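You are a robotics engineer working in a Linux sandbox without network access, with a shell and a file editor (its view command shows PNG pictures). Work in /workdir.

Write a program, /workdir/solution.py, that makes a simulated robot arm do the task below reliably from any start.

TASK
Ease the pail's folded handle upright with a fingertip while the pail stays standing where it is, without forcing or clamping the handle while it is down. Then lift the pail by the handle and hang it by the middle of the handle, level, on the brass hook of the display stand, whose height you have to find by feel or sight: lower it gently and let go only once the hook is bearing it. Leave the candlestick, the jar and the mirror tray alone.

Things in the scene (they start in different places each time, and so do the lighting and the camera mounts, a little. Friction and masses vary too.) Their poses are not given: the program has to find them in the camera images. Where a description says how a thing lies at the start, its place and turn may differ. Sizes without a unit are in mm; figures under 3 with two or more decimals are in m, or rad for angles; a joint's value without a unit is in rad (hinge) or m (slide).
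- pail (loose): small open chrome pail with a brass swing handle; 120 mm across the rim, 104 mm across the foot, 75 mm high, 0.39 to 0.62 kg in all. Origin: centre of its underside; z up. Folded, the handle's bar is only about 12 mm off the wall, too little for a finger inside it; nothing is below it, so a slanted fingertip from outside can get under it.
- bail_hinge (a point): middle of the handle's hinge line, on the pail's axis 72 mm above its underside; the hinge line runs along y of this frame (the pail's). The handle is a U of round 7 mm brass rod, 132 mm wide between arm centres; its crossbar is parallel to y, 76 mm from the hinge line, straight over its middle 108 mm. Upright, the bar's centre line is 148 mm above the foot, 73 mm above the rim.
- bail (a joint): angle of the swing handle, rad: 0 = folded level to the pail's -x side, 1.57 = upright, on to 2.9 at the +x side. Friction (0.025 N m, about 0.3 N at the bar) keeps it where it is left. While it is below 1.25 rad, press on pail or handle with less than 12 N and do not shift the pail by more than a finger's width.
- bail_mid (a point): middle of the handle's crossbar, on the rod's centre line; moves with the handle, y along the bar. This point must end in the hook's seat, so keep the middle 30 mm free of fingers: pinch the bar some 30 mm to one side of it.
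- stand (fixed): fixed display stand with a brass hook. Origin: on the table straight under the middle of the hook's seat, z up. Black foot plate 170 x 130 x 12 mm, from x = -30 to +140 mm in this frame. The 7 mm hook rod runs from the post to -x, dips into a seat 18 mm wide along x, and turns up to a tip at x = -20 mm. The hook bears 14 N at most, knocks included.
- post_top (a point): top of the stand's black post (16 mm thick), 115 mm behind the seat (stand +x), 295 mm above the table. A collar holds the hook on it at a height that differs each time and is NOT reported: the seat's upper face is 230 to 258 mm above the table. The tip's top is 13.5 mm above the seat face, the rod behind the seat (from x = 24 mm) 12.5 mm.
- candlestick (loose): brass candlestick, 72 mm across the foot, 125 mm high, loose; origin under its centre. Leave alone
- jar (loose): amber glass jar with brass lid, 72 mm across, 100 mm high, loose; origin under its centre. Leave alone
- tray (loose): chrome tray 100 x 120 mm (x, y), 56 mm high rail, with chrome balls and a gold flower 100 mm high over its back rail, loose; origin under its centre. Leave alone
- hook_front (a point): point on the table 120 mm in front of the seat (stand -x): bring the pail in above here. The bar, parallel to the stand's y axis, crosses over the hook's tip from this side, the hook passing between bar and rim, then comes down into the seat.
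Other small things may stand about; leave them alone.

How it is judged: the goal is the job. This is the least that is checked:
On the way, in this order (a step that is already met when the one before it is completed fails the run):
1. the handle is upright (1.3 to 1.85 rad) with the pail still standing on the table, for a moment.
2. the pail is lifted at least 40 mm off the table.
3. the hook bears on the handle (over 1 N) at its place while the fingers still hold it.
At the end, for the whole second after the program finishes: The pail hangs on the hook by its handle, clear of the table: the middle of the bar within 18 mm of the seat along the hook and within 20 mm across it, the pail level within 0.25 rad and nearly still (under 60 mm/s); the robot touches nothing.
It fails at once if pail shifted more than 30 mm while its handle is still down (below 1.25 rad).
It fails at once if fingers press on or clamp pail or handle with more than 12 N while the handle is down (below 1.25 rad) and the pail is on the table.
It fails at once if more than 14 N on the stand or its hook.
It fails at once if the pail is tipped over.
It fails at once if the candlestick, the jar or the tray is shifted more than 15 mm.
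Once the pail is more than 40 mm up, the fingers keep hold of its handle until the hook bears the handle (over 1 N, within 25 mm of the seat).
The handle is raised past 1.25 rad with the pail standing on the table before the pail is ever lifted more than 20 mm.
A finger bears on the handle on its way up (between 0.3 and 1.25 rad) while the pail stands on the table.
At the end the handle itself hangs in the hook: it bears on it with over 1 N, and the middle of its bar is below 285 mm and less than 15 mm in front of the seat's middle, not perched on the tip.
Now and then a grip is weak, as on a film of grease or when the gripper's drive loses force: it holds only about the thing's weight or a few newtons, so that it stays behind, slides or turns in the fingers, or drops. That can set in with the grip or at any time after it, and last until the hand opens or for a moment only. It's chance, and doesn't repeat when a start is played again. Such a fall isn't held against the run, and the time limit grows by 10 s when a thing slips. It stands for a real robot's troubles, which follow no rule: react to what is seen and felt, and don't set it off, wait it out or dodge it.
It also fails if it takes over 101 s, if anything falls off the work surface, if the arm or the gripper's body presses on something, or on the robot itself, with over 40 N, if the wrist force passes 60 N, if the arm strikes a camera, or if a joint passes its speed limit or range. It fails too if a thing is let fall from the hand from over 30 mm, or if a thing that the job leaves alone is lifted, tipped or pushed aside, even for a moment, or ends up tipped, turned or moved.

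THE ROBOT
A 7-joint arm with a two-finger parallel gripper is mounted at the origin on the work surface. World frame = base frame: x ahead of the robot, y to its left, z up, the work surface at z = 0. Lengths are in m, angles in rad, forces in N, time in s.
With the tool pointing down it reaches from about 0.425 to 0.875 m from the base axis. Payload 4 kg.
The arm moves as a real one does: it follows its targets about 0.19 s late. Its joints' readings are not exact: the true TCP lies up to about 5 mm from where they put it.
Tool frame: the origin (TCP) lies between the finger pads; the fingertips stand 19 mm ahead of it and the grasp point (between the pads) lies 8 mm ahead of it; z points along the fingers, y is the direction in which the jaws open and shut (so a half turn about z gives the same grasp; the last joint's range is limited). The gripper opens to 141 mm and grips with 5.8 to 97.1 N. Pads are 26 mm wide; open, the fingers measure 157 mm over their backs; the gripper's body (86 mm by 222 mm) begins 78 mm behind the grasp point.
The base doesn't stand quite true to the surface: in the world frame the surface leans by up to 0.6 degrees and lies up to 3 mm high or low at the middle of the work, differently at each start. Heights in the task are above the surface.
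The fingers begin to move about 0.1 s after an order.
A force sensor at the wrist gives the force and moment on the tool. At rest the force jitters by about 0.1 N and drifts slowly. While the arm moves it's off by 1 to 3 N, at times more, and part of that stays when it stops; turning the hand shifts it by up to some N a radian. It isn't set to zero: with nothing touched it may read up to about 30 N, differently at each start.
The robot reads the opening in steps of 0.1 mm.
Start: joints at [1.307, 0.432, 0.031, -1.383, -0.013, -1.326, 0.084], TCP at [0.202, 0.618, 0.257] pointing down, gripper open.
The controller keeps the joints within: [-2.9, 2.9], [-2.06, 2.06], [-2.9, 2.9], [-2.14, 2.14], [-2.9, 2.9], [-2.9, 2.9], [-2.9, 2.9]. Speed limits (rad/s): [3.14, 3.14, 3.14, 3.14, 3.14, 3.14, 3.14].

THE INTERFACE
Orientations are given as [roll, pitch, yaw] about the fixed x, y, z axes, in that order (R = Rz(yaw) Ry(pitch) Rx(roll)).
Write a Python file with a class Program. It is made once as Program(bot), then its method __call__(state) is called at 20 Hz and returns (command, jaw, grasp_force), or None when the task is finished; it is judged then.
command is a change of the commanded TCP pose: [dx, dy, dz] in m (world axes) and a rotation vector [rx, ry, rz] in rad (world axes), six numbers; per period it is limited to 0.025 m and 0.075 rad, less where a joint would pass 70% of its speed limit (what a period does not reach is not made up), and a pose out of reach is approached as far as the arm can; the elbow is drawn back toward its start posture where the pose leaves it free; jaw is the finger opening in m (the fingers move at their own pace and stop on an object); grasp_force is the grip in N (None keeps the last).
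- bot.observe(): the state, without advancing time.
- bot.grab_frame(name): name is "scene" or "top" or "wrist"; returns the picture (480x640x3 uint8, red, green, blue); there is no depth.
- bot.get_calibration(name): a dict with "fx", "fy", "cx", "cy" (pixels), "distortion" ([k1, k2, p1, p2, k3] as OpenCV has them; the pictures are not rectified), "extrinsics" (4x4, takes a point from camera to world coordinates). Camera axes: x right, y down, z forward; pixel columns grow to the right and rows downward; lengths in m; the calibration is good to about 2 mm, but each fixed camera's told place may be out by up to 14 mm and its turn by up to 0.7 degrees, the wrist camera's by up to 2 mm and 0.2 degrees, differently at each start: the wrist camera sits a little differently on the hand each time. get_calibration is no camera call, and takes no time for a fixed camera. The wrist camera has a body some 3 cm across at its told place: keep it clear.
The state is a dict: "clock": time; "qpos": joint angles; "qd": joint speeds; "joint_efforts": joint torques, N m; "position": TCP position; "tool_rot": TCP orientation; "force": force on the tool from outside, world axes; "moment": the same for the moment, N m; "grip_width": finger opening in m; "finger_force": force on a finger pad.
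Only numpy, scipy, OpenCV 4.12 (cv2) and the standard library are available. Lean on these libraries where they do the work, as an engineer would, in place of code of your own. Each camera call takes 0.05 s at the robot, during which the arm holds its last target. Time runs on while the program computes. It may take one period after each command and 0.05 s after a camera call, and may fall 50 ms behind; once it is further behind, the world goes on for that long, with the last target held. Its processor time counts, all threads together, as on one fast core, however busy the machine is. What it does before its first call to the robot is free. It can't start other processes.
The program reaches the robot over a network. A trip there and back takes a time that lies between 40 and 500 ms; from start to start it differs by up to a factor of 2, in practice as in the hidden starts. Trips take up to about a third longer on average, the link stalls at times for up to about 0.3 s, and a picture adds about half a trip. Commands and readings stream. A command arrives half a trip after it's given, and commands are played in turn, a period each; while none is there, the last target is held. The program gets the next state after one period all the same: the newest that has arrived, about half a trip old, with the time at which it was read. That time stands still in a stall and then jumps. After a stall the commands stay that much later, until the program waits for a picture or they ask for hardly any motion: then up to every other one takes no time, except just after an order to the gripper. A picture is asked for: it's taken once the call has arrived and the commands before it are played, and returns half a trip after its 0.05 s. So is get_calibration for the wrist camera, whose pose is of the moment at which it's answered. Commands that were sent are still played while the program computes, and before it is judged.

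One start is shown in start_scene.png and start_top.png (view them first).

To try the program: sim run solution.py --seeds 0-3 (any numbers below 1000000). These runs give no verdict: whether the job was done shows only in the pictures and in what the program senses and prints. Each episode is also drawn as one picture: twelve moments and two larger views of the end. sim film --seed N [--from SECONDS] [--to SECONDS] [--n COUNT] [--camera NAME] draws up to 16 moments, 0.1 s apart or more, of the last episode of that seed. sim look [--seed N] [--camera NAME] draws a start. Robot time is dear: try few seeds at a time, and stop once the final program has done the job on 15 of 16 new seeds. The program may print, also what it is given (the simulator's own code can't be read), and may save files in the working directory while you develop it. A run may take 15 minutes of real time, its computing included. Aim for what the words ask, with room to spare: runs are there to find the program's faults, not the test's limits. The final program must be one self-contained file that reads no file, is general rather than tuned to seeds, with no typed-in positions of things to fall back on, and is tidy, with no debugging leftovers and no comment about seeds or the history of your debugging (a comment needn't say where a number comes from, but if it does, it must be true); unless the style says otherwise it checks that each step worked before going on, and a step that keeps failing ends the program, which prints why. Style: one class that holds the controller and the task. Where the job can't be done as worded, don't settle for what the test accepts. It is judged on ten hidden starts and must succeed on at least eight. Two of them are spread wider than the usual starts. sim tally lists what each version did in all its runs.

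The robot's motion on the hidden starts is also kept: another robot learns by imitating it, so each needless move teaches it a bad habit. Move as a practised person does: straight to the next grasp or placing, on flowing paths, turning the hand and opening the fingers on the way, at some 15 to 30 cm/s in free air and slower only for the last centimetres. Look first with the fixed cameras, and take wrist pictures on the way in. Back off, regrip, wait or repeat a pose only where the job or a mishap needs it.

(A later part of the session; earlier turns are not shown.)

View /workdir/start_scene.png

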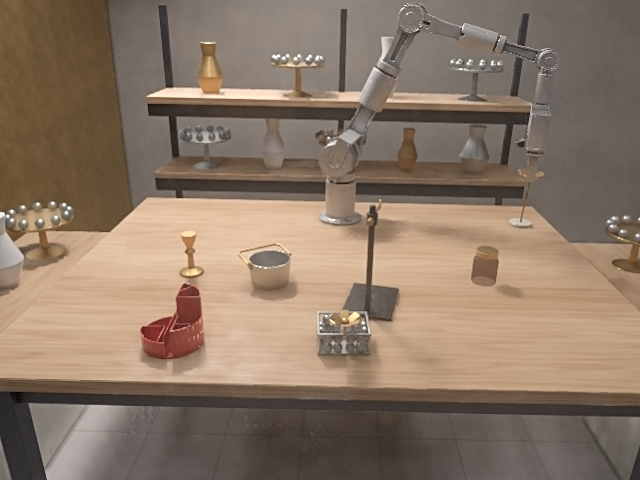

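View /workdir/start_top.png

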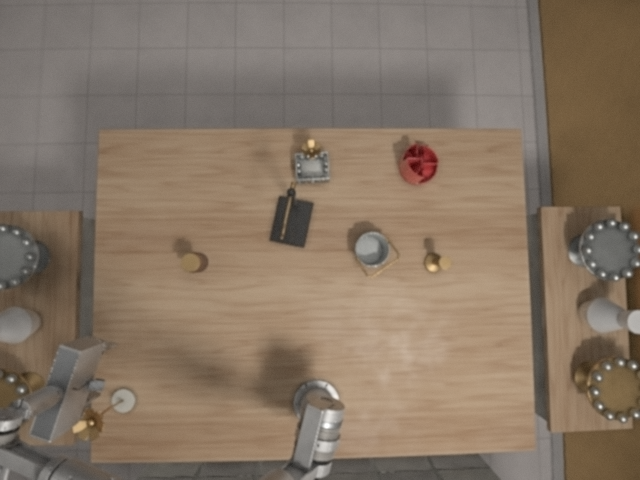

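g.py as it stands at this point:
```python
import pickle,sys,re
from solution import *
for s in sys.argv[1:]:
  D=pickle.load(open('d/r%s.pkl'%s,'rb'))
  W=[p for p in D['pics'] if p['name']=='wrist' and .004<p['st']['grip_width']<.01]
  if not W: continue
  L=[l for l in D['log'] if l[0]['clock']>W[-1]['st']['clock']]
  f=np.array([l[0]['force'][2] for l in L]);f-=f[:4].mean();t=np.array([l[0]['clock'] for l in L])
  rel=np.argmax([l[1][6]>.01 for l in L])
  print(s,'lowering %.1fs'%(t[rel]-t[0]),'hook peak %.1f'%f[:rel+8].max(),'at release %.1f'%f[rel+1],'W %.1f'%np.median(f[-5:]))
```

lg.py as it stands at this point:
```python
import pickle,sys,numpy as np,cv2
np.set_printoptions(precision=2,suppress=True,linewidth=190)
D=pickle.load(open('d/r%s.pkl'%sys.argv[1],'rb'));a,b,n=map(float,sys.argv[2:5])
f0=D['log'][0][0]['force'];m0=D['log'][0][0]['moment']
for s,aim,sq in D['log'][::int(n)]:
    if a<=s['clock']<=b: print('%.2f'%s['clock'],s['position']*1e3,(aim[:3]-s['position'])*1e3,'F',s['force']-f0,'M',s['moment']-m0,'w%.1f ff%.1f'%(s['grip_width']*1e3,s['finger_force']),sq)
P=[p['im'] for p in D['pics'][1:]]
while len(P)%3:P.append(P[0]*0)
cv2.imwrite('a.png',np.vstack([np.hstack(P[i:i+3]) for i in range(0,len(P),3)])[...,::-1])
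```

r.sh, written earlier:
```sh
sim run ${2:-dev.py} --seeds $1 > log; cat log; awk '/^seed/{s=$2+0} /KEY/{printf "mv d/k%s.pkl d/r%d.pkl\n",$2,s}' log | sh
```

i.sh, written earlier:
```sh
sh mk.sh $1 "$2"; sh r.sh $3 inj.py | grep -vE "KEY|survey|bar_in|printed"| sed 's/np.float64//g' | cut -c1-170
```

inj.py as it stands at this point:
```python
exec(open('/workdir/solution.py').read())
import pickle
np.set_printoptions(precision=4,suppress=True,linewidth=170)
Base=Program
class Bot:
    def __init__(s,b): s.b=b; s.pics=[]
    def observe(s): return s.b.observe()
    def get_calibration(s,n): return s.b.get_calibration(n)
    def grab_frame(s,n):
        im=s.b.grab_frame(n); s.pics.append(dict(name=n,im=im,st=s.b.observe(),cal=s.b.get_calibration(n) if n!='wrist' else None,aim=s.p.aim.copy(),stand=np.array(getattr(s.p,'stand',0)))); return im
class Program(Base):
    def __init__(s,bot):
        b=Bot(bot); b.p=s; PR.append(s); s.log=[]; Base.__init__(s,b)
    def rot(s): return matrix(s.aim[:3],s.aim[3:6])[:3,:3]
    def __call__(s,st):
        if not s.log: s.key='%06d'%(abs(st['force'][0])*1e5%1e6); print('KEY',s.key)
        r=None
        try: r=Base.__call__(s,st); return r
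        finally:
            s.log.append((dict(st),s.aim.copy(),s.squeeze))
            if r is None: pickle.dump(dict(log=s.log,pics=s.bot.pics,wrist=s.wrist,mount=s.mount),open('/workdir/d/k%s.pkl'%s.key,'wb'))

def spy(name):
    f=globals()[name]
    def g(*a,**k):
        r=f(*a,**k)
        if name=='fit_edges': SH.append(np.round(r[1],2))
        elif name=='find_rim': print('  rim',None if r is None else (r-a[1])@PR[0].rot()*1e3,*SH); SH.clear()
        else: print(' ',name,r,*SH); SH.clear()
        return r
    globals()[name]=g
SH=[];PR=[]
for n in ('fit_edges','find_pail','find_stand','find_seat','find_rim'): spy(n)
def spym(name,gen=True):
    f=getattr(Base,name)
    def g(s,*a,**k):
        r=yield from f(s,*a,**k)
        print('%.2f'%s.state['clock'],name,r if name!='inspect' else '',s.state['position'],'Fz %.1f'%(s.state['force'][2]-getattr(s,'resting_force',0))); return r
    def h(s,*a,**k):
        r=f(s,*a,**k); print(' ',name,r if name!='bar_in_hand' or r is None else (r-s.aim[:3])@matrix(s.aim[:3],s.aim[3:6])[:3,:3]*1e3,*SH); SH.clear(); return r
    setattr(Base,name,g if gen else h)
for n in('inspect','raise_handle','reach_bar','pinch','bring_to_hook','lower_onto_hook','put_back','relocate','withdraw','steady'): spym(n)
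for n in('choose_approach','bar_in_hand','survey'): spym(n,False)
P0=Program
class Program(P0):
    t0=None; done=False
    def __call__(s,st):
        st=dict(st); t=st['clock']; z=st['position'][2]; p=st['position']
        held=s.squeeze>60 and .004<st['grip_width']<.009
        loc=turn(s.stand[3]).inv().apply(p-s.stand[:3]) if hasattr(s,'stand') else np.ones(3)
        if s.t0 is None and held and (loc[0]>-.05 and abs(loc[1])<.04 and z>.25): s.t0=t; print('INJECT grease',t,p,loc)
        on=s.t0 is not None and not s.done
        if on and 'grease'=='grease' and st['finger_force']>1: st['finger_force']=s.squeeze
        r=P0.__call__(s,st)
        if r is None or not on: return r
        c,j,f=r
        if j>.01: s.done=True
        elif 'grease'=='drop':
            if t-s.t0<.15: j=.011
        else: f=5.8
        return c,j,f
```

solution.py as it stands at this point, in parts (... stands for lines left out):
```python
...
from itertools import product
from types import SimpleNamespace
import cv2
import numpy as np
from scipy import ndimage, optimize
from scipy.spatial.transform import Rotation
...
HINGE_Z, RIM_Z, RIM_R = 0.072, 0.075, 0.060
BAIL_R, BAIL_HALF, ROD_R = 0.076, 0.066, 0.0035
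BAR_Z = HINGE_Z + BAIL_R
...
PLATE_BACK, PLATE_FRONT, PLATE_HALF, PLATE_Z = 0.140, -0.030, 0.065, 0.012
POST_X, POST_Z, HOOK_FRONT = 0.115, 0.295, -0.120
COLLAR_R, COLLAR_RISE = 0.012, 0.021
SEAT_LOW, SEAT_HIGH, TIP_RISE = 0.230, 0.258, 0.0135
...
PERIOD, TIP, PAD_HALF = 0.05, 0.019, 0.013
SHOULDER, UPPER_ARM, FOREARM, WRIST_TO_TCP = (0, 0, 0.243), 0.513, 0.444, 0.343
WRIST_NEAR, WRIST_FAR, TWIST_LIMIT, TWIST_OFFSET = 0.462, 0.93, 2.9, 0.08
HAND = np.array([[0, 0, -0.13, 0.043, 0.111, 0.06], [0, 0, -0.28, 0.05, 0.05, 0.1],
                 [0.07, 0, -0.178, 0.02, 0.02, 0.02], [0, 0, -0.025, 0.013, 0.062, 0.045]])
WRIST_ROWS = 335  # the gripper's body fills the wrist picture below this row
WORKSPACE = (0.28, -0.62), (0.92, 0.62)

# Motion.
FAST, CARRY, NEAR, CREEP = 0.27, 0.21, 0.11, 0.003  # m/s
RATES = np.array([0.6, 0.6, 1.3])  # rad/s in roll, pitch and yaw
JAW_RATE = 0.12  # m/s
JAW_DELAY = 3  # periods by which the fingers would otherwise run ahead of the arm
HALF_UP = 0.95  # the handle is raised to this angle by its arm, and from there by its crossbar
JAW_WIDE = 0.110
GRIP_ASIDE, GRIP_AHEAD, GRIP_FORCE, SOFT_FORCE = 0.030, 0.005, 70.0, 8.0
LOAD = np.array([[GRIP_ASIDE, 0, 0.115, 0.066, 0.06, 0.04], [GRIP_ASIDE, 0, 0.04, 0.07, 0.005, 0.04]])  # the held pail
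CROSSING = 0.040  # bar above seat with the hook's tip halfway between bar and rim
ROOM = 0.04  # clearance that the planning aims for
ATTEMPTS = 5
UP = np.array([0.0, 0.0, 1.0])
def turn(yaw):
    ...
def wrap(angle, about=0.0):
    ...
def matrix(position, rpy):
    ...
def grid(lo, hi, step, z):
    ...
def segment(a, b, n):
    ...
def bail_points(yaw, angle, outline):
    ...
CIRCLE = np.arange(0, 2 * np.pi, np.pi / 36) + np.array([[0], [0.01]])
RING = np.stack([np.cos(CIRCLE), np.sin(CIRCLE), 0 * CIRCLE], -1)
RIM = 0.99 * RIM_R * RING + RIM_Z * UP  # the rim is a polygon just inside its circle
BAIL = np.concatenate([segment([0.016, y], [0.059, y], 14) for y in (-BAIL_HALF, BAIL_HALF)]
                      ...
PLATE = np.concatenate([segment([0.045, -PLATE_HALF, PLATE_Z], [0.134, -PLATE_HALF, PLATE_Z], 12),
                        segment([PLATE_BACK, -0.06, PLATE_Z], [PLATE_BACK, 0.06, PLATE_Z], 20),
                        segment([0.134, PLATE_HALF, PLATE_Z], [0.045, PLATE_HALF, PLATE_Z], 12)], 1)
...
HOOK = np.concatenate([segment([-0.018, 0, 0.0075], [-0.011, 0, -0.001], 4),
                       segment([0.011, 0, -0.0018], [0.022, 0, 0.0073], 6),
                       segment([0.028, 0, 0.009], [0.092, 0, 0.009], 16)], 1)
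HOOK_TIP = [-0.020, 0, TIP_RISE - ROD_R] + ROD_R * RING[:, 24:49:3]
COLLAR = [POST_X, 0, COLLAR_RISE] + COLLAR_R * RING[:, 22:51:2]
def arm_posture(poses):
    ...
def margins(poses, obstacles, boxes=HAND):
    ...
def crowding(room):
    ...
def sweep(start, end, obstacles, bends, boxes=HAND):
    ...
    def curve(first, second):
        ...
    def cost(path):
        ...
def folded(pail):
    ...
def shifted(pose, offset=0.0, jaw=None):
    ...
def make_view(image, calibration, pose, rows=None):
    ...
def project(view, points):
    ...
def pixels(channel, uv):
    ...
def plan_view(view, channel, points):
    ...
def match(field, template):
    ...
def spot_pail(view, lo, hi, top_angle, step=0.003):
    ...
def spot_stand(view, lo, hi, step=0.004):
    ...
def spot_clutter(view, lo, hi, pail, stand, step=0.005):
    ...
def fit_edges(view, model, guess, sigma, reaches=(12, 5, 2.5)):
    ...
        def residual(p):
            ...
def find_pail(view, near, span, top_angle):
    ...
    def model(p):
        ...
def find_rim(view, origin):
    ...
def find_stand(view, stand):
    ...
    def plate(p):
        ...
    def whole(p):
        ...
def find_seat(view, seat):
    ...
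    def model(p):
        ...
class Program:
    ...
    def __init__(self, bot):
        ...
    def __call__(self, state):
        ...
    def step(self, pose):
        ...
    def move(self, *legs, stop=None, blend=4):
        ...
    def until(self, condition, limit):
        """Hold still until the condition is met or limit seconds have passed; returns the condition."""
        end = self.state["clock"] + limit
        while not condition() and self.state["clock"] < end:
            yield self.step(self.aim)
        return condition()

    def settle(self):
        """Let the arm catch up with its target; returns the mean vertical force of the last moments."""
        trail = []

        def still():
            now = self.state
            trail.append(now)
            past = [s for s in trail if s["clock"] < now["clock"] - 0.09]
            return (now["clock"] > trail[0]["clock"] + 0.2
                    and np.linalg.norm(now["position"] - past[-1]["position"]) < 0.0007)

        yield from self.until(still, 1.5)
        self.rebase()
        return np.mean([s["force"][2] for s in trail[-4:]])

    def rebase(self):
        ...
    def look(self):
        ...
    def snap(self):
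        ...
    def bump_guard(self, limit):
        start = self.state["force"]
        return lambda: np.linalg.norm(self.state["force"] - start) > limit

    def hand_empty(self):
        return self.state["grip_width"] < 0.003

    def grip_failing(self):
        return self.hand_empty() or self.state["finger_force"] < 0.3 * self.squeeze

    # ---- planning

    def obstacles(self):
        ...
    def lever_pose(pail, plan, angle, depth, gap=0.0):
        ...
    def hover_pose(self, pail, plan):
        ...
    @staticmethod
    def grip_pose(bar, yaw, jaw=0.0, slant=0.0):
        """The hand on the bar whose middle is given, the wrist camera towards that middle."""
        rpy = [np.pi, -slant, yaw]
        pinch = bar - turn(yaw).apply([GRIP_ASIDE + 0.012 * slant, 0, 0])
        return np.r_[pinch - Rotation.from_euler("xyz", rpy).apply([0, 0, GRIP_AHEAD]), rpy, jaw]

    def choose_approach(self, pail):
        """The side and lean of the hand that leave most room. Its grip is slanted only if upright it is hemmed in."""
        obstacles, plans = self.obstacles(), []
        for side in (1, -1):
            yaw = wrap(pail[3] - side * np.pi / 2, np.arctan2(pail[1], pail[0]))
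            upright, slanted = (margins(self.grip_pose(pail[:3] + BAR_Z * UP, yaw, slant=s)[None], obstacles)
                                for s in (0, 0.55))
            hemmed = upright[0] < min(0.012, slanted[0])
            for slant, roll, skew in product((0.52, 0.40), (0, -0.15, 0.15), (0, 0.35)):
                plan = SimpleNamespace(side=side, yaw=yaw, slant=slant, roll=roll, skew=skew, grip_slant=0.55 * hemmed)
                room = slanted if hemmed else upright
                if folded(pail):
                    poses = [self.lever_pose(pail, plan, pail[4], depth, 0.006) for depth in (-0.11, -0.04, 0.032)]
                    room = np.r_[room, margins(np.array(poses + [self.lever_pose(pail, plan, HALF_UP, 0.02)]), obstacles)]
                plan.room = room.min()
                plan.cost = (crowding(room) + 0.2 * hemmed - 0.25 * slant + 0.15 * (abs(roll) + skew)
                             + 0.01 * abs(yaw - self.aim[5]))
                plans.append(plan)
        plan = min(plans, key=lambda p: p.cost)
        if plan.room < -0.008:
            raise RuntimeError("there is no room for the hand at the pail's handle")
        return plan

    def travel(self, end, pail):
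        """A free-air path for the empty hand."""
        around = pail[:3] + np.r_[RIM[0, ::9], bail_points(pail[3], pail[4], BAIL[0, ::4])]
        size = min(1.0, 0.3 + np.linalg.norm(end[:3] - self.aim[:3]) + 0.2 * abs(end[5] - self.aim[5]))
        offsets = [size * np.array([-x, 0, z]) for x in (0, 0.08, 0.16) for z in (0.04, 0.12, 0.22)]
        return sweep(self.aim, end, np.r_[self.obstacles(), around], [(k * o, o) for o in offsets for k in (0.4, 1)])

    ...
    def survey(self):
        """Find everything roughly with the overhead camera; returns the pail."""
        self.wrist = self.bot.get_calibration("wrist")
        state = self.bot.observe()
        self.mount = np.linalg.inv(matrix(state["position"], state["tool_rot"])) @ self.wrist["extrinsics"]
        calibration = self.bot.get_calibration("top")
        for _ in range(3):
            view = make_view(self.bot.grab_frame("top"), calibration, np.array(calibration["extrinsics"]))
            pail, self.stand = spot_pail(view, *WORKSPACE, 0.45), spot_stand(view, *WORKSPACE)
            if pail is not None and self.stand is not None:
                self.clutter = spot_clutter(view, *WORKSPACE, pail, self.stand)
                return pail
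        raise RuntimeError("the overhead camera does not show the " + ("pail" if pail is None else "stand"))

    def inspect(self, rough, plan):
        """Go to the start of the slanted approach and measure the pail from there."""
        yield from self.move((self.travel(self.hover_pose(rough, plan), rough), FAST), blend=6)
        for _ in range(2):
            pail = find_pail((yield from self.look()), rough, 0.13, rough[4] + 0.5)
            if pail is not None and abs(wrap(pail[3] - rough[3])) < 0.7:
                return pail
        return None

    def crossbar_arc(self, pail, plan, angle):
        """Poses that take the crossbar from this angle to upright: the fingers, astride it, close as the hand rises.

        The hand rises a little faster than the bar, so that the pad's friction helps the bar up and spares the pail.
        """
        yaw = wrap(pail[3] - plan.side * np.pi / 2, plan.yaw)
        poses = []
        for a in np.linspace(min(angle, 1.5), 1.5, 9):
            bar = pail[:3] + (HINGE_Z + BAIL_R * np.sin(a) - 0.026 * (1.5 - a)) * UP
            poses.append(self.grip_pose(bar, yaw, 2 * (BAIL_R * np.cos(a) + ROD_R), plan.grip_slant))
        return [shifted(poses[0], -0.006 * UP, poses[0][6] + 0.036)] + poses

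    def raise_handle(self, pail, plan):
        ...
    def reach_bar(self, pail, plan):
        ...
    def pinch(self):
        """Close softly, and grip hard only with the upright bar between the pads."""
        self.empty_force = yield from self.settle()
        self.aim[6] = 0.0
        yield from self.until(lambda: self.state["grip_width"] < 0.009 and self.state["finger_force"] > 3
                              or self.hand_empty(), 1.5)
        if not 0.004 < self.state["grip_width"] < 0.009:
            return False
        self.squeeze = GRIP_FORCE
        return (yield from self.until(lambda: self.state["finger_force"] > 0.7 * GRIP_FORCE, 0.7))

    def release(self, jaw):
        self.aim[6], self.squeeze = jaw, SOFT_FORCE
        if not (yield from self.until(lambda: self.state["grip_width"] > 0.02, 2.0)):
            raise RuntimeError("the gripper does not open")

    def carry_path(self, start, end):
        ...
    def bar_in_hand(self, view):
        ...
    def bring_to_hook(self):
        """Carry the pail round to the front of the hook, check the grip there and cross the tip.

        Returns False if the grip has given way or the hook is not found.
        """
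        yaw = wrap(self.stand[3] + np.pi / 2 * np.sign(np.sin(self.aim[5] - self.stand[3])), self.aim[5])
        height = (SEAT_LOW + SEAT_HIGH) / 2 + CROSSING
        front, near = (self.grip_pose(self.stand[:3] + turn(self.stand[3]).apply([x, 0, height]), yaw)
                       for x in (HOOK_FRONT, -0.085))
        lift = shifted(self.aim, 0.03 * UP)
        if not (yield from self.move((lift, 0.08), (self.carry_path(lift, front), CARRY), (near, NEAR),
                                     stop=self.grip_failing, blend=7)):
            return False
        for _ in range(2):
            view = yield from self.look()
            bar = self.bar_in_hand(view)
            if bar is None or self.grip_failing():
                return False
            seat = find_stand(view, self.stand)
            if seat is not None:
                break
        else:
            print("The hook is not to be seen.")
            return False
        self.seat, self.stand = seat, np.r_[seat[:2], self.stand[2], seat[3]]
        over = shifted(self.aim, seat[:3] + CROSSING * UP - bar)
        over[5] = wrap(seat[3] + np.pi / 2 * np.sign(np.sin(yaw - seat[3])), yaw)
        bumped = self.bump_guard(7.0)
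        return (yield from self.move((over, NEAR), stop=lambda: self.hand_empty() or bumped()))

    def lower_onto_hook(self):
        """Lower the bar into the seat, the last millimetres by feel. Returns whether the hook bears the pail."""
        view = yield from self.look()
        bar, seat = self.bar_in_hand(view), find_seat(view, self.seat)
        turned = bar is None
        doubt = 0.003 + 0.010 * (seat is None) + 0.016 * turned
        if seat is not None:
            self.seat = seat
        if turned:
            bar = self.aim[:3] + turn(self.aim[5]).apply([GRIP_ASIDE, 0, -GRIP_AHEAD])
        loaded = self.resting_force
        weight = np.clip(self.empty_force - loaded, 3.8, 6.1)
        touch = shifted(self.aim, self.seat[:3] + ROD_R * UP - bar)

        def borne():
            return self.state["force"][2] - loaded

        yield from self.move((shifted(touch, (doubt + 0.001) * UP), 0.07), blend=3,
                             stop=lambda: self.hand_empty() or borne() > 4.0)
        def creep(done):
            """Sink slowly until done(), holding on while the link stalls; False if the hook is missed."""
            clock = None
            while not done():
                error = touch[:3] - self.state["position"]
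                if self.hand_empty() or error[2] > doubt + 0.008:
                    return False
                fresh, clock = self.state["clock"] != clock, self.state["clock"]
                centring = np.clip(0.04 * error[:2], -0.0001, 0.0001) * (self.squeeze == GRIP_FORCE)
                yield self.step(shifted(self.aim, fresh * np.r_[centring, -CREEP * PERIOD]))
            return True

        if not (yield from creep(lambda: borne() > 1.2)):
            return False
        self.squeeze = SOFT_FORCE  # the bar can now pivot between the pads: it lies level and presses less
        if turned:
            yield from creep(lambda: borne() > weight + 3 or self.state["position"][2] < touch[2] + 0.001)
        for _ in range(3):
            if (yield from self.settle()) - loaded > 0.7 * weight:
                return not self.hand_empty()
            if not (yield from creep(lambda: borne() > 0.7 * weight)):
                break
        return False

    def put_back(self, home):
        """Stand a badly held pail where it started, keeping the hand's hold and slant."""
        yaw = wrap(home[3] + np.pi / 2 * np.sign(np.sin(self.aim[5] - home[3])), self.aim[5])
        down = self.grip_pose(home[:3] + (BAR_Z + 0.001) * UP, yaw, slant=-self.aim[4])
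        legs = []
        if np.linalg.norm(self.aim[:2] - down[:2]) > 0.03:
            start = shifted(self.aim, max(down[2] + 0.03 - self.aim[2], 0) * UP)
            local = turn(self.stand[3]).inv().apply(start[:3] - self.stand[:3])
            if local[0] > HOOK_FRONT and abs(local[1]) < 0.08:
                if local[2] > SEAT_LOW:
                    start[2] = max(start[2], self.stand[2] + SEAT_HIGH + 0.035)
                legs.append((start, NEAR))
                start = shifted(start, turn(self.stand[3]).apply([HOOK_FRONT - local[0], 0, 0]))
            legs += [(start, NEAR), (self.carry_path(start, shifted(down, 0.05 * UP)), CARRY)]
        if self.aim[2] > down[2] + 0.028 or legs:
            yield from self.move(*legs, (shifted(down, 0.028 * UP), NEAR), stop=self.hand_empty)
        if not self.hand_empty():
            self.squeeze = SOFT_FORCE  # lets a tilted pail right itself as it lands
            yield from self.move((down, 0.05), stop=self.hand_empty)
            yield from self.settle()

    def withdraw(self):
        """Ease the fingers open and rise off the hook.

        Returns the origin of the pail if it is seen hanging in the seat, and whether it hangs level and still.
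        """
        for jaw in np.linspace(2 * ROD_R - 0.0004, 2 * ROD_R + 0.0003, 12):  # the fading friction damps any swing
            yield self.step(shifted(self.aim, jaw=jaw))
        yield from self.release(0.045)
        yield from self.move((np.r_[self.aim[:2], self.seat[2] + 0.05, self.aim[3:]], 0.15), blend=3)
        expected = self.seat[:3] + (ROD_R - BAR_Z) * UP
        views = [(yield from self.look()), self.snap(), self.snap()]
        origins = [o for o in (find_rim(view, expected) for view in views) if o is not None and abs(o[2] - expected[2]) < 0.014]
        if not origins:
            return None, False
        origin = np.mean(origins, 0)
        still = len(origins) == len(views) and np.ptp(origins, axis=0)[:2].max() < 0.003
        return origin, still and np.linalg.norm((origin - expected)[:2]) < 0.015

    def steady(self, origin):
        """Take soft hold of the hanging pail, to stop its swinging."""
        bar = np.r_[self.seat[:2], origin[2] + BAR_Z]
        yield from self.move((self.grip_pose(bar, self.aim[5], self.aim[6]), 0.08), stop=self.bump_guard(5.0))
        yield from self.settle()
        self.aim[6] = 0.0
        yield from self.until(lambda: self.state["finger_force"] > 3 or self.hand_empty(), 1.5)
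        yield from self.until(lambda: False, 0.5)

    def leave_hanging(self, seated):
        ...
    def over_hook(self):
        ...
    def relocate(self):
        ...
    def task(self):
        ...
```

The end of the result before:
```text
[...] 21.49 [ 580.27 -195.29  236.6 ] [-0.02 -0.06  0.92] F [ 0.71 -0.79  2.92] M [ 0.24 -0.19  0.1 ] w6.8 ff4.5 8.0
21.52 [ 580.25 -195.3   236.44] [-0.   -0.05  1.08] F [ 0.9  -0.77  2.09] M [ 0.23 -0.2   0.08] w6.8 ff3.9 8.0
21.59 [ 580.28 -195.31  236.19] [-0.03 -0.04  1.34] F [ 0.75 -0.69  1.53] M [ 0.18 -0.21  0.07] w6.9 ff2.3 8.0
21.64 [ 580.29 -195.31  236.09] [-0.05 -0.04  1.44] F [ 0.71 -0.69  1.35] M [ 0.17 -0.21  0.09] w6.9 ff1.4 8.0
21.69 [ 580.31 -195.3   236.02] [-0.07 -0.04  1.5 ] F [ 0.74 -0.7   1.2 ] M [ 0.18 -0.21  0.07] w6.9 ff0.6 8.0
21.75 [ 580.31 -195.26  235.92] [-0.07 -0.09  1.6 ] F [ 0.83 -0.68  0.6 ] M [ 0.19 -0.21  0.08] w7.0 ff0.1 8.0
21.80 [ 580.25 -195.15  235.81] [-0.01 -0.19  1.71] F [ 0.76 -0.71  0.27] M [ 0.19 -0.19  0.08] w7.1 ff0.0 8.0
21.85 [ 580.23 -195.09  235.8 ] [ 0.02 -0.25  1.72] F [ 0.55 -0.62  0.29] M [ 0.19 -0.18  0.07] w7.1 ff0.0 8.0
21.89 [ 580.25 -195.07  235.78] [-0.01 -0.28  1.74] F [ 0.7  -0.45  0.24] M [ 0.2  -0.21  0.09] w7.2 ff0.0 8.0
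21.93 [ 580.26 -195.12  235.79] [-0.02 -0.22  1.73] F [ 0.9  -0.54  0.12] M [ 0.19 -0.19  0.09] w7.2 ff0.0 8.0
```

```bash
cd /workdir; python3 - <<'E'
s=open('solution.py').read()
def rep(a,b):
    global s
    assert s.count(a)==1,a
    s=s.replace(a,b)
def between(a,b,new):
    global s
    i=s.index(a);j=s.index(b,i) if b else len(s)
    s=s[:i]+new+s[j:]
rep("(doubt + 0.001) * UP","doubt * UP")
between("        self.squeeze = SOFT_FORCE  # the bar can","    def put_back",'''        if turned:
            self.squeeze = SOFT_FORCE  # lets the bar pivot between the pads until it lies level
            yield from creep(lambda: borne() > weight + 3 or self.state["position"][2] < touch[2] + 0.0015)
        nudge = 0.0005  # the first one takes back the travel that is still under way
        for _ in range(ATTEMPTS):
            yield self.step(shifted(self.aim, nudge * UP))
            self.squeeze = SOFT_FORCE
            load = (yield from self.settle(0.45)) - loaded
            if load > 0.7 * weight or self.hand_empty():
                return not self.hand_empty()
            nudge = (load - weight) / STIFFNESS
        return False

''')
rep("def settle(self):","def settle(self, least=0.2):")
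rep('trail[0]["clock"] + 0.2','trail[0]["clock"] + least')
rep("JAW_DELAY = 3","STIFFNESS = 6000.0  # N/m, of the gripped bar against the hook\nJAW_DELAY = 3")
rep("2 * ROD_R - 0.0004, 2 * ROD_R + 0.0003, 12","2 * ROD_R - 0.0003, 2 * ROD_R + 0.0001, 14")
open('solution.py','w').write(s)
E
F='s/np.float64//g'; sh r.sh 22,25 | grep -E "seed.*ran|SWING|Stead|hangs|Giv|lower|Err"; python3 g.py 22 25
sh i.sh drop "abs(loc[0])<.004 and abs(loc[1])<.04 and s.seat is not None and z<s.seat[2]+.04" 26 | grep -A30 INJ;  sh i.sh grease "loc[0]>-.05 and abs(loc[1])<.04 and z>.25" 21 | grep -A30 INJ; python3 g.py 21
for v in "0.40,-0.15,0.35 7" "0.40,0.15,0 19"; do set -- $v; cp dev2.py dev3.py; cat >> dev3.py <<F
ca=Base.choose_approach
def ch(s,p):
    r=ca(s,p); r.slant,r.roll,r.skew=$1; return r
Base.choose_approach=ch
F
sh r.sh $2 dev3.py | grep -E "CHK|seed.*ran|Err|line|peaks"; done
```

```text
seed 22: ran (27.24 s, 0.43 s of it while the program computed)
    20.83 lower_onto_hook True [ 0.5801 -0.1958  0.2372] Fz 6.4
    SWING mean [ 1.   0.2 -1.1] ptp [2.7 0.2 0.6]
    The pail hangs on the hook.
seed 25: ran (28.98 s, 0.42 s of it while the program computed)
    23.12 lower_onto_hook True [0.5599 0.0645 0.2555] Fz 3.6
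    SWING mean [-0.1  1.2  1.6] ptp [0.1 0.1 0.3]
    The pail hangs on the hook.
22 lowering 3.2s hook peak 8.4 at release 6.1 W 4.8
25 lowering 3.6s hook peak 5.3 at release 5.0 W 5.3
    INJECT drop 18.5333 [0.5103 0.2704 0.2844] [-0.0001  0.0306  0.2856]
    19.28 lower_onto_hook True [0.5102 0.2699 0.262 ] Fz 7.6
      rim [ 0.2131 -1.2396  0.7153] [0.86]
      rim [ 2.6899 -1.32    1.5427] [0.83]
      rim [ 1.6094 -0.9178  0.7044] [0.85]
    21.89 withdraw (array([0.5045, 0.2394, 0.1015]), np.True_) [0.5095 0.2697 0.2964] Fz -0.0
    SWING mean [ 0.4 -1.   0.8] ptp [4.1 0.4 1.1]
    The pail hangs on the hook.
seed 26 drawn, picture: /workdir/pics/film_66_26.png
1 run
    INJECT grease 19.8417 [0.4779 0.3389 0.2965] [-0.0471  0.0315  0.2927]
    20.15 bring_to_hook True [0.5092 0.3296 0.2992] Fz -0.1
      rim [-16.1661  -0.6697   5.4577] [0.64]
      find_seat [ 0.5198  0.298   0.2418 -0.2361] [0.88 1.   0.67]
    28.35 lower_onto_hook True [0.527  0.3273 0.2517] Fz 7.0
      rim [ 1.9107  0.3866 -0.0259] [0.88]
      rim [-2.308   0.5241 -1.3178] [0.86]
      rim [2.3339 0.5213 0.2218] [0.85]
    31.24 withdraw (array([0.5192, 0.2975, 0.0977]), np.False_) [0.5268 0.3272 0.2918] Fz -0.2
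    Steadying the pail.
    33.63 steady None [0.5268 0.3272 0.2506] Fz 0.0
      rim [ 0.5833  0.5714 -0.4725] [0.89]
      rim [2.8144 0.6474 0.4857] [0.85]
      rim [-0.1347  0.6136 -0.6799] [0.88]
    36.62 withdraw (array([0.519 , 0.2971, 0.0975]), np.True_) [0.5268 0.3272 0.2913] Fz 0.1
    SWING mean [ 0.9  0.6 -0.3] ptp [3.  0.1 1.3]
    The pail hangs on the hook.
seed 21 drawn, picture: /workdir/pics/film_67_21.png
1 run
21 lowering 8.0s hook peak 7.0 at release 4.1 W 3.7
seed 7: ran (13.22 s, 0.31 s of it while the program computed)
  peaks (forces smoothed over 0.04 s; joint_speed as a share of its limit): {'wrist_N': 1.96, 'joint_speed': 0.31}
    CHK [ 0.9101 -5.3438  0.9342] 0.15035567483649953 1.3884739030704312 [0.8194 0.1429]
seed 19: ran (13.87 s, 0.29 s of it while the program computed)
  peaks (forces smoothed over 0.04 s; joint_speed as a share of its limit): {'wrist_N': 5.03, 'joint_speed': 0.26}
    CHK [ 1.6491 -1.3449 -0.0883] -0.0002949328994421019 1.4511702163082727 [0.8194 0.4643]
```

```bash
cd /workdir; python3 - <<'E'
s=open('solution.py').read()
def rep(a,b):
    global s
    assert s.count(a)==1,a
    s=s.replace(a,b)
def between(a,b,new):
    global s
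    i=s.index(a);j=s.index(b,i) if b else len(s)
    s=s[:i]+new+s[j:]
rep("def choose_approach(self, pail):","def choose_approach(self, pail, sides=(1, -1)):")
rep("for side in (1, -1):","for side in sides:")
between("        plan = min(plans, key","    def travel","        return min(plans, key=lambda p: p.cost)\n\n")
between("        for _ in range(2):\n            pail = find_pail","    def crossbar_arc",'''        for _ in range(3):
            pail = find_pail((yield from self.look()), rough, 0.13, rough[4] + 0.5)
            if pail is not None:
                return pail
        raise RuntimeError("the wrist camera does not show the pail and its handle")

''')
between("        self.aim[6] = 0.0\n        yield from self.until(lambda: self.state[\"grip_width\"] < 0.009","    def release",'''        for _ in range(2):
            self.aim[6] = 0.0
            yield from self.until(lambda: self.hand_empty() or self.pinching(), 1.5)
            if self.hand_empty() or self.state["grip_width"] > 0.009:
                break
            self.squeeze = GRIP_FORCE
            if (yield from self.until(lambda: self.state["finger_force"] > 0.7 * GRIP_FORCE, 0.8)):
                return True
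            yield from self.release(0.03)
        return False

''')
rep("    def grip_failing","""    def pinching(self):
        return self.state["grip_width"] < 0.009 and self.state["finger_force"] > 1.5

    def grip_failing""")
rep("""lambda: self.state["finger_force"] > 3 or self.hand_empty(), 1.5""","lambda: self.hand_empty() or self.pinching(), 1.5")
rep("        legs = []\n","        legs, self.squeeze = [], GRIP_FORCE\n")
between("    def task",None,'''    def hang(self, plan, home):
        """Take the gripped pail to the hook and leave it there. False if it ends up on the table again."""
        seated = not plan.grip_slant and (yield from self.bring_to_hook()) and (yield from self.lower_onto_hook())
        if not seated and self.hand_empty():
            print("The handle slid out of the fingers.")
        elif not seated:
            print("Setting the pail down for a new grip.")
            yield from self.put_back(home)
        return self.over_hook() and (yield from self.leave_hanging(seated))

    def task(self):
        pail, home = self.survey(), None
        for _ in range(ATTEMPTS):
            plan = self.choose_approach(pail)
            if folded(pail):
                rough, pail = pail, (yield from self.inspect(pail, plan))
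                if home is None:
                    home = pail
                    self.stand[:3] += pail[:3] - rough[:3]  # the overhead camera's error is common to all it saw
                    self.clutter += pail[:3] - rough[:3]
                plan = self.choose_approach(pail, [plan.side])
                if abs(wrap(pail[3] - rough[3])) > 0.6 or plan.room < min(0.003, self.choose_approach(pail).room):
                    continue  # seen from close by, it is better taken from elsewhere
            if plan.room < -0.008:
                raise RuntimeError("there is no room for the hand at the pail's handle")
            astride = yield from (self.raise_handle if folded(pail) else self.reach_bar)(pail, plan)
            if not (astride and (yield from self.pinch())):
                print("No firm hold on the handle.")
            elif (yield from self.hang(plan, home)):
                print("The pail hangs on the hook.")
                return
            pail = yield from self.relocate()
        raise RuntimeError(f"the pail is not on the hook after {ATTEMPTS} attempts")
''')
rep("""                plan = self.choose_approach(pail, [plan.side])
                if abs(wrap(pail[3] - rough[3])) > 0.6 or plan.room < min(0.003, self.choose_approach(pail).room):
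                    continue  # seen from close by, it is better taken from elsewhere
""","""                plan = self.choose_approach(pail, [plan.side])
                blocked = plan.room < 0.003 and self.choose_approach(pail).side != plan.side
                if blocked or abs(wrap(pail[3] - rough[3])) > 0.6:
                    continue  # seen from close by, it is better taken from elsewhere
""")
open('solution.py','w').write(s)
E
sh i.sh drop "loc[0]>-.068 and abs(loc[1])<.04 and z>.25" 27 | grep -A40 INJ; sh i.sh drop "z>.158" 28 | grep -A30 INJ;  sh i.sh weak "z>.2" 29 | grep -A30 INJ
```

```text
    INJECT drop 16.4167 [ 0.5103 -0.2793  0.2886] [-0.0639 -0.0268  0.2871]
    16.87 bring_to_hook True [ 0.5579 -0.2912  0.282 ] Fz 4.1
      rim None [0.17]
      find_seat [ 0.5787 -0.2651  0.2303 -0.1876] [0.77 1.   0.73]
    17.53 lower_onto_hook False [ 0.5709 -0.294   0.2786] Fz -0.3
    The handle slid out of the fingers.
      rim None [0.12]
      rim None [0.14]
      rim None [0.1]
    20.16 withdraw (None, False) [ 0.5702 -0.2937  0.2802] Fz -0.2
      find_pail None [0.22 0.43]
      find_pail None [0.24 0.48]
    Giving up: the pail is not standing anywhere under the hand
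seed 27 drawn, picture: /workdir/pics/film_70_27.png
1 run
    INJECT drop 12.0417 [ 0.687  -0.0978  0.1583] [ 0.0902 -0.4378  0.1548]
    12.29 bring_to_hook False [ 0.6846 -0.098   0.1678] Fz 0.6
    Setting the pail down for a new grip.
    12.74 put_back None [ 0.6773 -0.0932  0.1889] Fz 1.0
      find_pail [ 0.7    -0.0751  0.0025  2.6143  1.5672] [0.92 1.  ]
    14.66 relocate [ 0.7    -0.0751  0.0025  2.6143  1.5672] [ 0.6873 -0.0979  0.2503] Fz -0.1
      choose_approach namespace(side=1, yaw=(1.0435017444943977), slant=0.52, roll=0, skew=0, grip_slant=(0.0), room=(0.08135048271378847), cost=(-0.129552180897023))
    16.52 reach_bar True [ 0.6854 -0.098   0.1535] Fz 0.0
    17.66 pinch True [ 0.6845 -0.1018  0.1548] Fz -2.7
      rim [-0.043   0.04    0.0007] [0.81]
      find_stand [0.4965 0.3056 0.2346 0.2673] [0.95] [0.86 0.86 1.  ]
    23.63 bring_to_hook True [0.4979 0.274  0.281 ] Fz 0.5
      rim [-0.1997 -0.168   0.396 ] [0.81]
      find_seat [0.4933 0.3077 0.237  0.263 ] [1.   1.   0.87]
    26.97 lower_onto_hook True [0.5026 0.2798 0.2452] Fz 6.1
      rim [ 1.8127  1.6729 -0.0726] [0.9]
      rim [-1.3364  1.5899 -0.4691] [0.85]
      rim [-2.3231  1.6254 -0.5232] [0.79]
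    29.70 withdraw (array([0.495 , 0.3075, 0.0929]), np.False_) [0.5022 0.2797 0.2866] Fz 0.1
    Steadying the pail.
    32.00 steady None [0.5016 0.2787 0.246 ] Fz 0.8
      rim [-0.6622  0.4795 -0.2991] [0.88]
      rim [ 1.3416  0.6838 -0.0377] [0.85]
      rim [ 1.1421  0.6412 -0.057 ] [0.86]
    34.52 withdraw (array([0.4937, 0.3085, 0.0926]), np.True_) [0.5013 0.2786 0.2865] Fz -0.1
    SWING mean [-0.3  0.4 -0.2] ptp [2.9 0.3 0.4]
    The pail hangs on the hook.
seed 28 drawn, picture: /workdir/pics/film_71_28.png
1 run
    INJECT weak 14.0333 [ 0.503 -0.196  0.202] [-0.0368 -0.3042  0.1998]
    14.34 bring_to_hook False [ 0.4843 -0.142   0.2282] Fz -6.4
    Setting the pail down for a new grip.
    17.35 put_back None [ 0.5118 -0.2233  0.157 ] Fz -2.3
      find_pail [ 0.5141 -0.1943  0.0031 -0.0666  1.5647] [0.89 1.  ]
    19.55 relocate [ 0.5141 -0.1943  0.0031 -0.0666  1.5647] [ 0.5116 -0.2235  0.2495] Fz 0.0
      choose_approach namespace(side=-1, yaw=(1.5041946037403084), slant=0.52, roll=0, skew=0, grip_slant=(0.0), room=(0.06135901725302936), cost=(-0.12996166348547894))
    21.35 reach_bar True [ 0.5121 -0.2244  0.1542] Fz -0.2
    22.30 pinch True [ 0.5114 -0.2241  0.1551] Fz -3.6
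      rim [-0.3711  1.8812 -1.0939] [0.79]
      find_stand [ 0.5831  0.1007  0.2305 -0.0807] [0.86] [0.57 0.79 1.  ]
    27.73 bring_to_hook True [0.5717 0.0731 0.2761] Fz 0.0
      rim [-0.5432  1.39   -0.773 ] [0.79]
      find_seat [ 0.578   0.1059  0.2433 -0.0706] [1.   1.   0.87]
    30.76 lower_onto_hook True [0.5764 0.0769 0.2507] Fz 4.8
      rim [0.6251 0.8149 0.0785] [0.92]
      rim [-0.1283  0.739   0.4034] [0.82]
      rim [-1.2992  1.5657 -0.1697] [0.86]
    33.50 withdraw (array([0.5791, 0.1055, 0.0987]), np.True_) [0.5761 0.0767 0.293 ] Fz -0.1
    SWING mean [-0.3  1.1  0.2] ptp [1.5 0.8 0.4]
    The pail hangs on the hook.
seed 29 drawn, picture: /workdir/pics/film_72_29.png
1 run
```

View /workdir/pics/film_70_27.png

```bash
cd /workdir; python3 lg.py 28 26 28.3 1 | cut -c1-150
```

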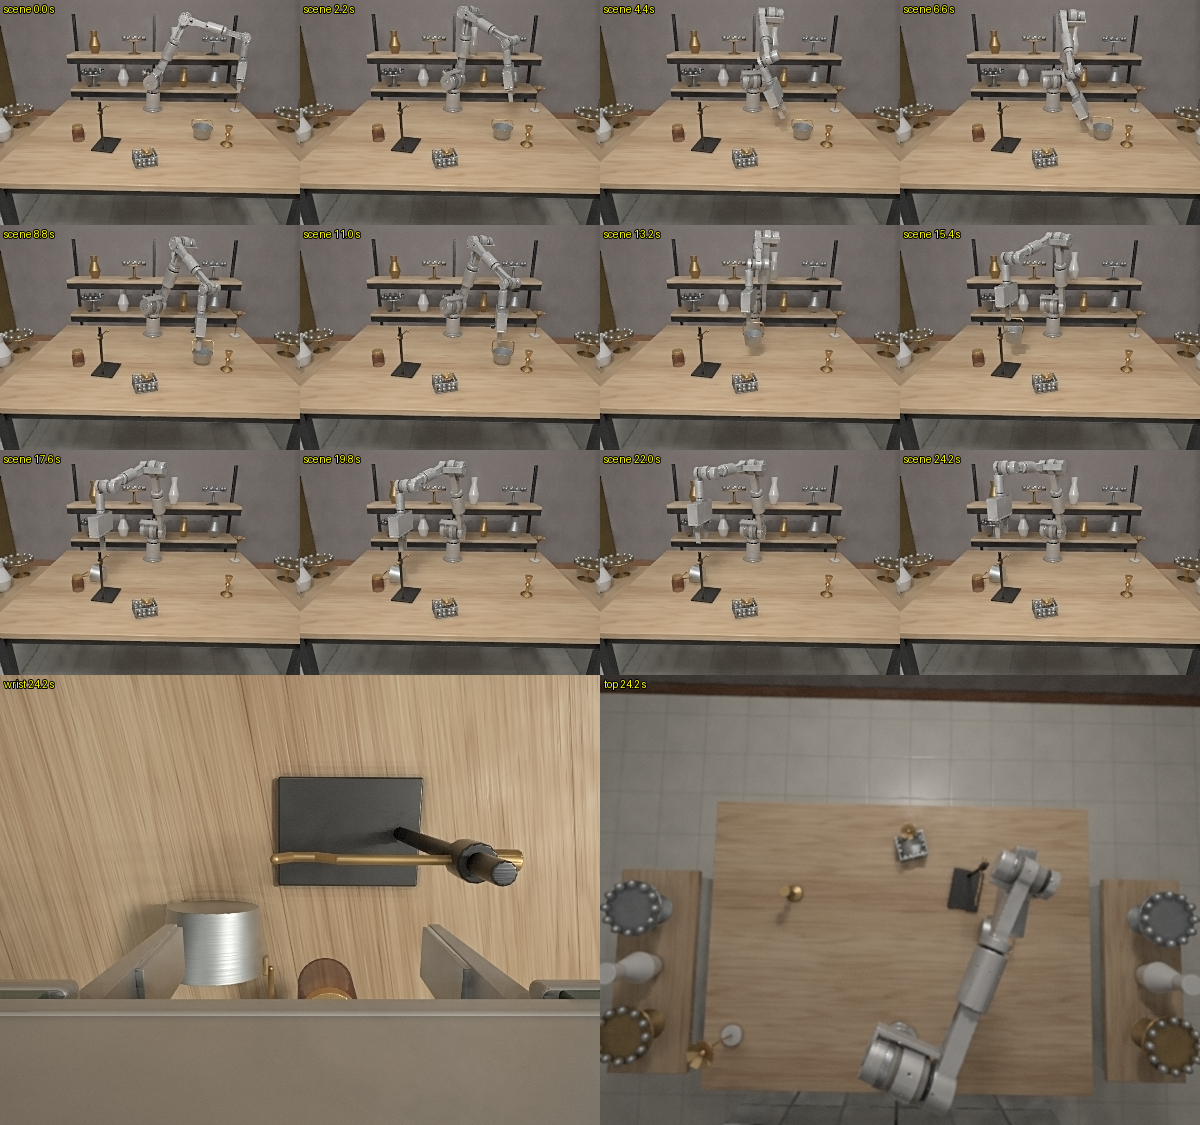

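```text
26.02 [502.47 280.04 246.56] [-0.71 -1.75 -1.09] F [ 0.25  0.45 -5.09] M [-0.05  0.11  0.03] w5.7 ff70.0 70.0
26.07 [502.46 280.   246.41] [-0.71 -1.75 -1.1 ] F [ 0.37  0.52 -5.13] M [-0.04  0.1   0.02] w5.7 ff70.0 70.0
26.12 [502.44 279.97 246.26] [-0.7  -1.74 -1.1 ] F [ 0.2   0.39 -5.13] M [-0.05  0.11  0.01] w5.7 ff70.0 70.0
26.16 [502.43 279.93 246.14] [-0.7  -1.73 -1.12] F [-0.1   0.35 -5.31] M [-0.03  0.1   0.02] w5.7 ff70.0 70.0
26.22 [502.41 279.89 245.96] [-0.69 -1.71 -1.1 ] F [ 0.13  0.11 -5.04] M [-0.03  0.11  0.04] w5.7 ff70.0 70.0
26.26 [502.4  279.86 245.84] [-0.69 -1.7  -1.13] F [ 0.24  0.25 -5.  ] M [-0.04  0.1   0.02] w5.7 ff70.0 70.0
26.31 [502.41 279.85 245.75] [-0.71 -1.72 -1.19] F [ 0.24  0.35 -4.6 ] M [-0.02  0.12  0.02] w5.7 ff70.0 70.0
26.37 [502.42 279.85 245.68] [-0.73 -1.75 -1.26] F [ 0.05  0.26 -4.06] M [-0.02  0.16  0.03] w5.7 ff70.0 70.0
26.42 [502.43 279.85 245.62] [-0.74 -1.74 -0.71] F [ 0.11  0.26 -3.42] M [-0.    0.17  0.04] w5.7 ff70.0 70.0
26.47 [502.44 279.84 245.56] [-0.75 -1.74 -0.65] F [-0.26  0.38 -2.92] M [0.02 0.19 0.02] w5.7 ff70.0 8.0
26.52 [502.48 279.85 245.5 ] [-0.79 -1.75 -0.59] F [-0.21  0.26 -2.4 ] M [0.04 0.2  0.03] w5.7 ff70.0 8.0
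26.57 [502.55 279.87 245.44] [-0.86 -1.76 -0.53] F [-0.2   0.59 -1.72] M [0.05 0.2  0.01] w5.7 ff70.0 8.0
26.62 [502.61 279.88 245.38] [-0.92 -1.77 -0.47] F [-0.32  0.48 -0.85] M [0.07 0.22 0.04] w5.7 ff70.0 8.0
26.67 [502.65 279.88 245.33] [-0.96 -1.78 -0.41] F [-0.04  0.53 -0.29] M [0.11 0.2  0.03] w6.7 ff8.0 8.0
26.71 [502.68 279.88 245.34] [-0.99 -1.78 -0.43] F [0.02 0.7  0.41] M [0.12 0.22 0.03] w6.7 ff8.0 8.0
26.77 [502.66 279.87 245.33] [-0.96 -1.76 -0.42] F [0.08 0.63 0.25] M [0.14 0.18 0.02] w6.7 ff8.0 8.0
26.81 [502.64 279.86 245.29] [-0.95 -1.75 -0.38] F [-0.11  0.99  0.09] M [0.15 0.17 0.04] w6.7 ff8.0 8.0
26.87 [502.63 279.85 245.24] [-0.94 -1.74 -0.32] F [0.01 0.81 0.51] M [0.18 0.19 0.03] w6.7 ff8.0 8.0
26.92 [502.61 279.83 245.2 ] [-0.92 -1.73 -0.28] F [0.05 0.65 0.97] M [0.16 0.17 0.03] w6.7 ff8.0 8.0
26.97 [502.59 279.83 245.15] [0. 0. 0.] F [0.01 0.82 1.2 ] M [0.18 0.17 0.02] w6.7 ff8.0 8.0
27.02 [502.57 279.82 245.11] [0.01 0.01 0.04] F [0.02 0.79 1.32] M [0.16 0.19 0.02] w6.7 ff8.0 8.0
27.07 [502.57 279.82 245.08] [0.01 0.01 0.08] F [0.16 0.89 1.43] M [0.19 0.16 0.02] w6.7 ff8.0 8.0
27.12 [502.58 279.82 245.04] [0.01 0.01 0.11] F [0.05 0.74 1.73] M [0.19 0.17 0.05] w6.7 ff8.0 8.0
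27.17 [502.58 279.81 245.  ] [0.01 0.02 0.15] F [0.08 0.66 2.02] M [0.19 0.17 0.03] w6.7 ff8.0 8.0
27.22 [502.59 279.81 244.97] [0.   0.02 0.19] F [0.12 0.7  2.39] M [0.19 0.19 0.04] w6.7 ff8.0 8.0
27.26 [502.58 279.81 244.94] [0.01 0.02 0.21] F [0.01 0.74 2.61] M [0.2  0.18 0.01] w6.7 ff8.0 8.0
27.32 [502.57 279.8  244.9 ] [0.02 0.02 0.26] F [-0.12  0.77  2.74] M [0.2  0.18 0.03] w6.8 ff4.9 8.0
27.36 [502.56 279.8  244.85] [0.02 0.03 0.31] F [0.11 0.69 2.61] M [0.19 0.17 0.03] w6.8 ff3.6 8.0
27.42 [502.55 279.77 244.73] [0.03 0.06 0.42] F [0.1  0.62 1.87] M [0.17 0.16 0.03] w6.8 ff2.8 8.0
27.47 [502.54 279.75 244.63] [0.04 0.07 0.53] F [0.14 0.68 1.57] M [0.18 0.16 0.03] w6.9 ff2.3 8.0
27.52 [502.53 279.75 244.55] [0.05 0.08 0.6 ] F [0.26 0.71 1.57] M [0.15 0.18 0.02] w6.9 ff1.9 8.0
27.57 [502.53 279.73 244.5 ] [0.06 0.09 0.65] F [0.16 0.76 1.52] M [0.16 0.17 0.03] w6.9 ff1.4 8.0
27.62 [502.53 279.72 244.46] [0.06 0.11 0.69] F [0.1  0.76 1.42] M [0.14 0.17 0.02] w6.9 ff1.0 8.0
27.66 [502.53 279.71 244.42] [0.06 0.11 0.74] F [0.13 0.73 1.3 ] M [0.16 0.16 0.01] w6.9 ff0.7 8.0
27.72 [502.53 279.7  244.35] [0.06 0.13 0.8 ] F [0.14 0.72 0.63] M [0.13 0.15 0.04] w7.0 ff0.3 8.0
27.77 [502.52 279.65 244.27] [0.07 0.17 0.88] F [0.3  0.62 0.17] M [0.1  0.13 0.02] w7.0 ff0.1 8.0
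27.81 [502.5  279.6  244.23] [0.08 0.23 0.93] F [0.24 0.61 0.23] M [0.1  0.14 0.02] w7.0 ff0.0 8.0
27.86 [502.46 279.53 244.21] [0.13 0.3  0.94] F [0.19 0.71 0.4 ] M [0.11 0.13 0.03] w7.0 ff0.1 8.0
27.91 [502.42 279.48 244.21] [0.17 0.35 0.94] F [0.4  0.76 0.33] M [0.09 0.12 0.02] w7.1 ff0.1 8.0
27.97 [502.37 279.44 244.2 ] [0.22 0.38 0.95] F [0.32 0.83 0.42] M [0.09 0.15 0.03] w8.1 ff0.0 8.0
28.02 [502.21 279.36 244.17] [0.38 0.47 0.98] F [0.23 0.7  0.51] M [0.09 0.16 0.04] w12.9 ff0.0 8.0
28.07 [502.11 279.29 244.18] [0.48 0.53 0.98] F [0.41 0.42 0.33] M [0.1  0.13 0.03] w19.2 ff0.0 8.0
28.12 [502.01 279.25 244.16] [0.58 0.58 1.27] F [0.37 0.59 0.31] M [0.09 0.15 0.02] w26.0 ff0.0 8.0
28.17 [501.93 279.22 244.15] [0.66 0.61 2.49] F [0.34 0.65 0.36] M [0.1  0.14 0.01] w33.0 ff0.0 8.0
28.22 [501.86 279.2  244.14] [0.73 0.63 5.31] F [0.24 0.66 0.36] M [0.11 0.15 0.02] w39.8 ff0.0 8.0
28.27 [501.8  279.18 244.12] [ 0.79  0.65 10.02] F [0.42 0.74 0.28] M [0.1  0.14 0.04] w43.2 ff0.0 8.0
```

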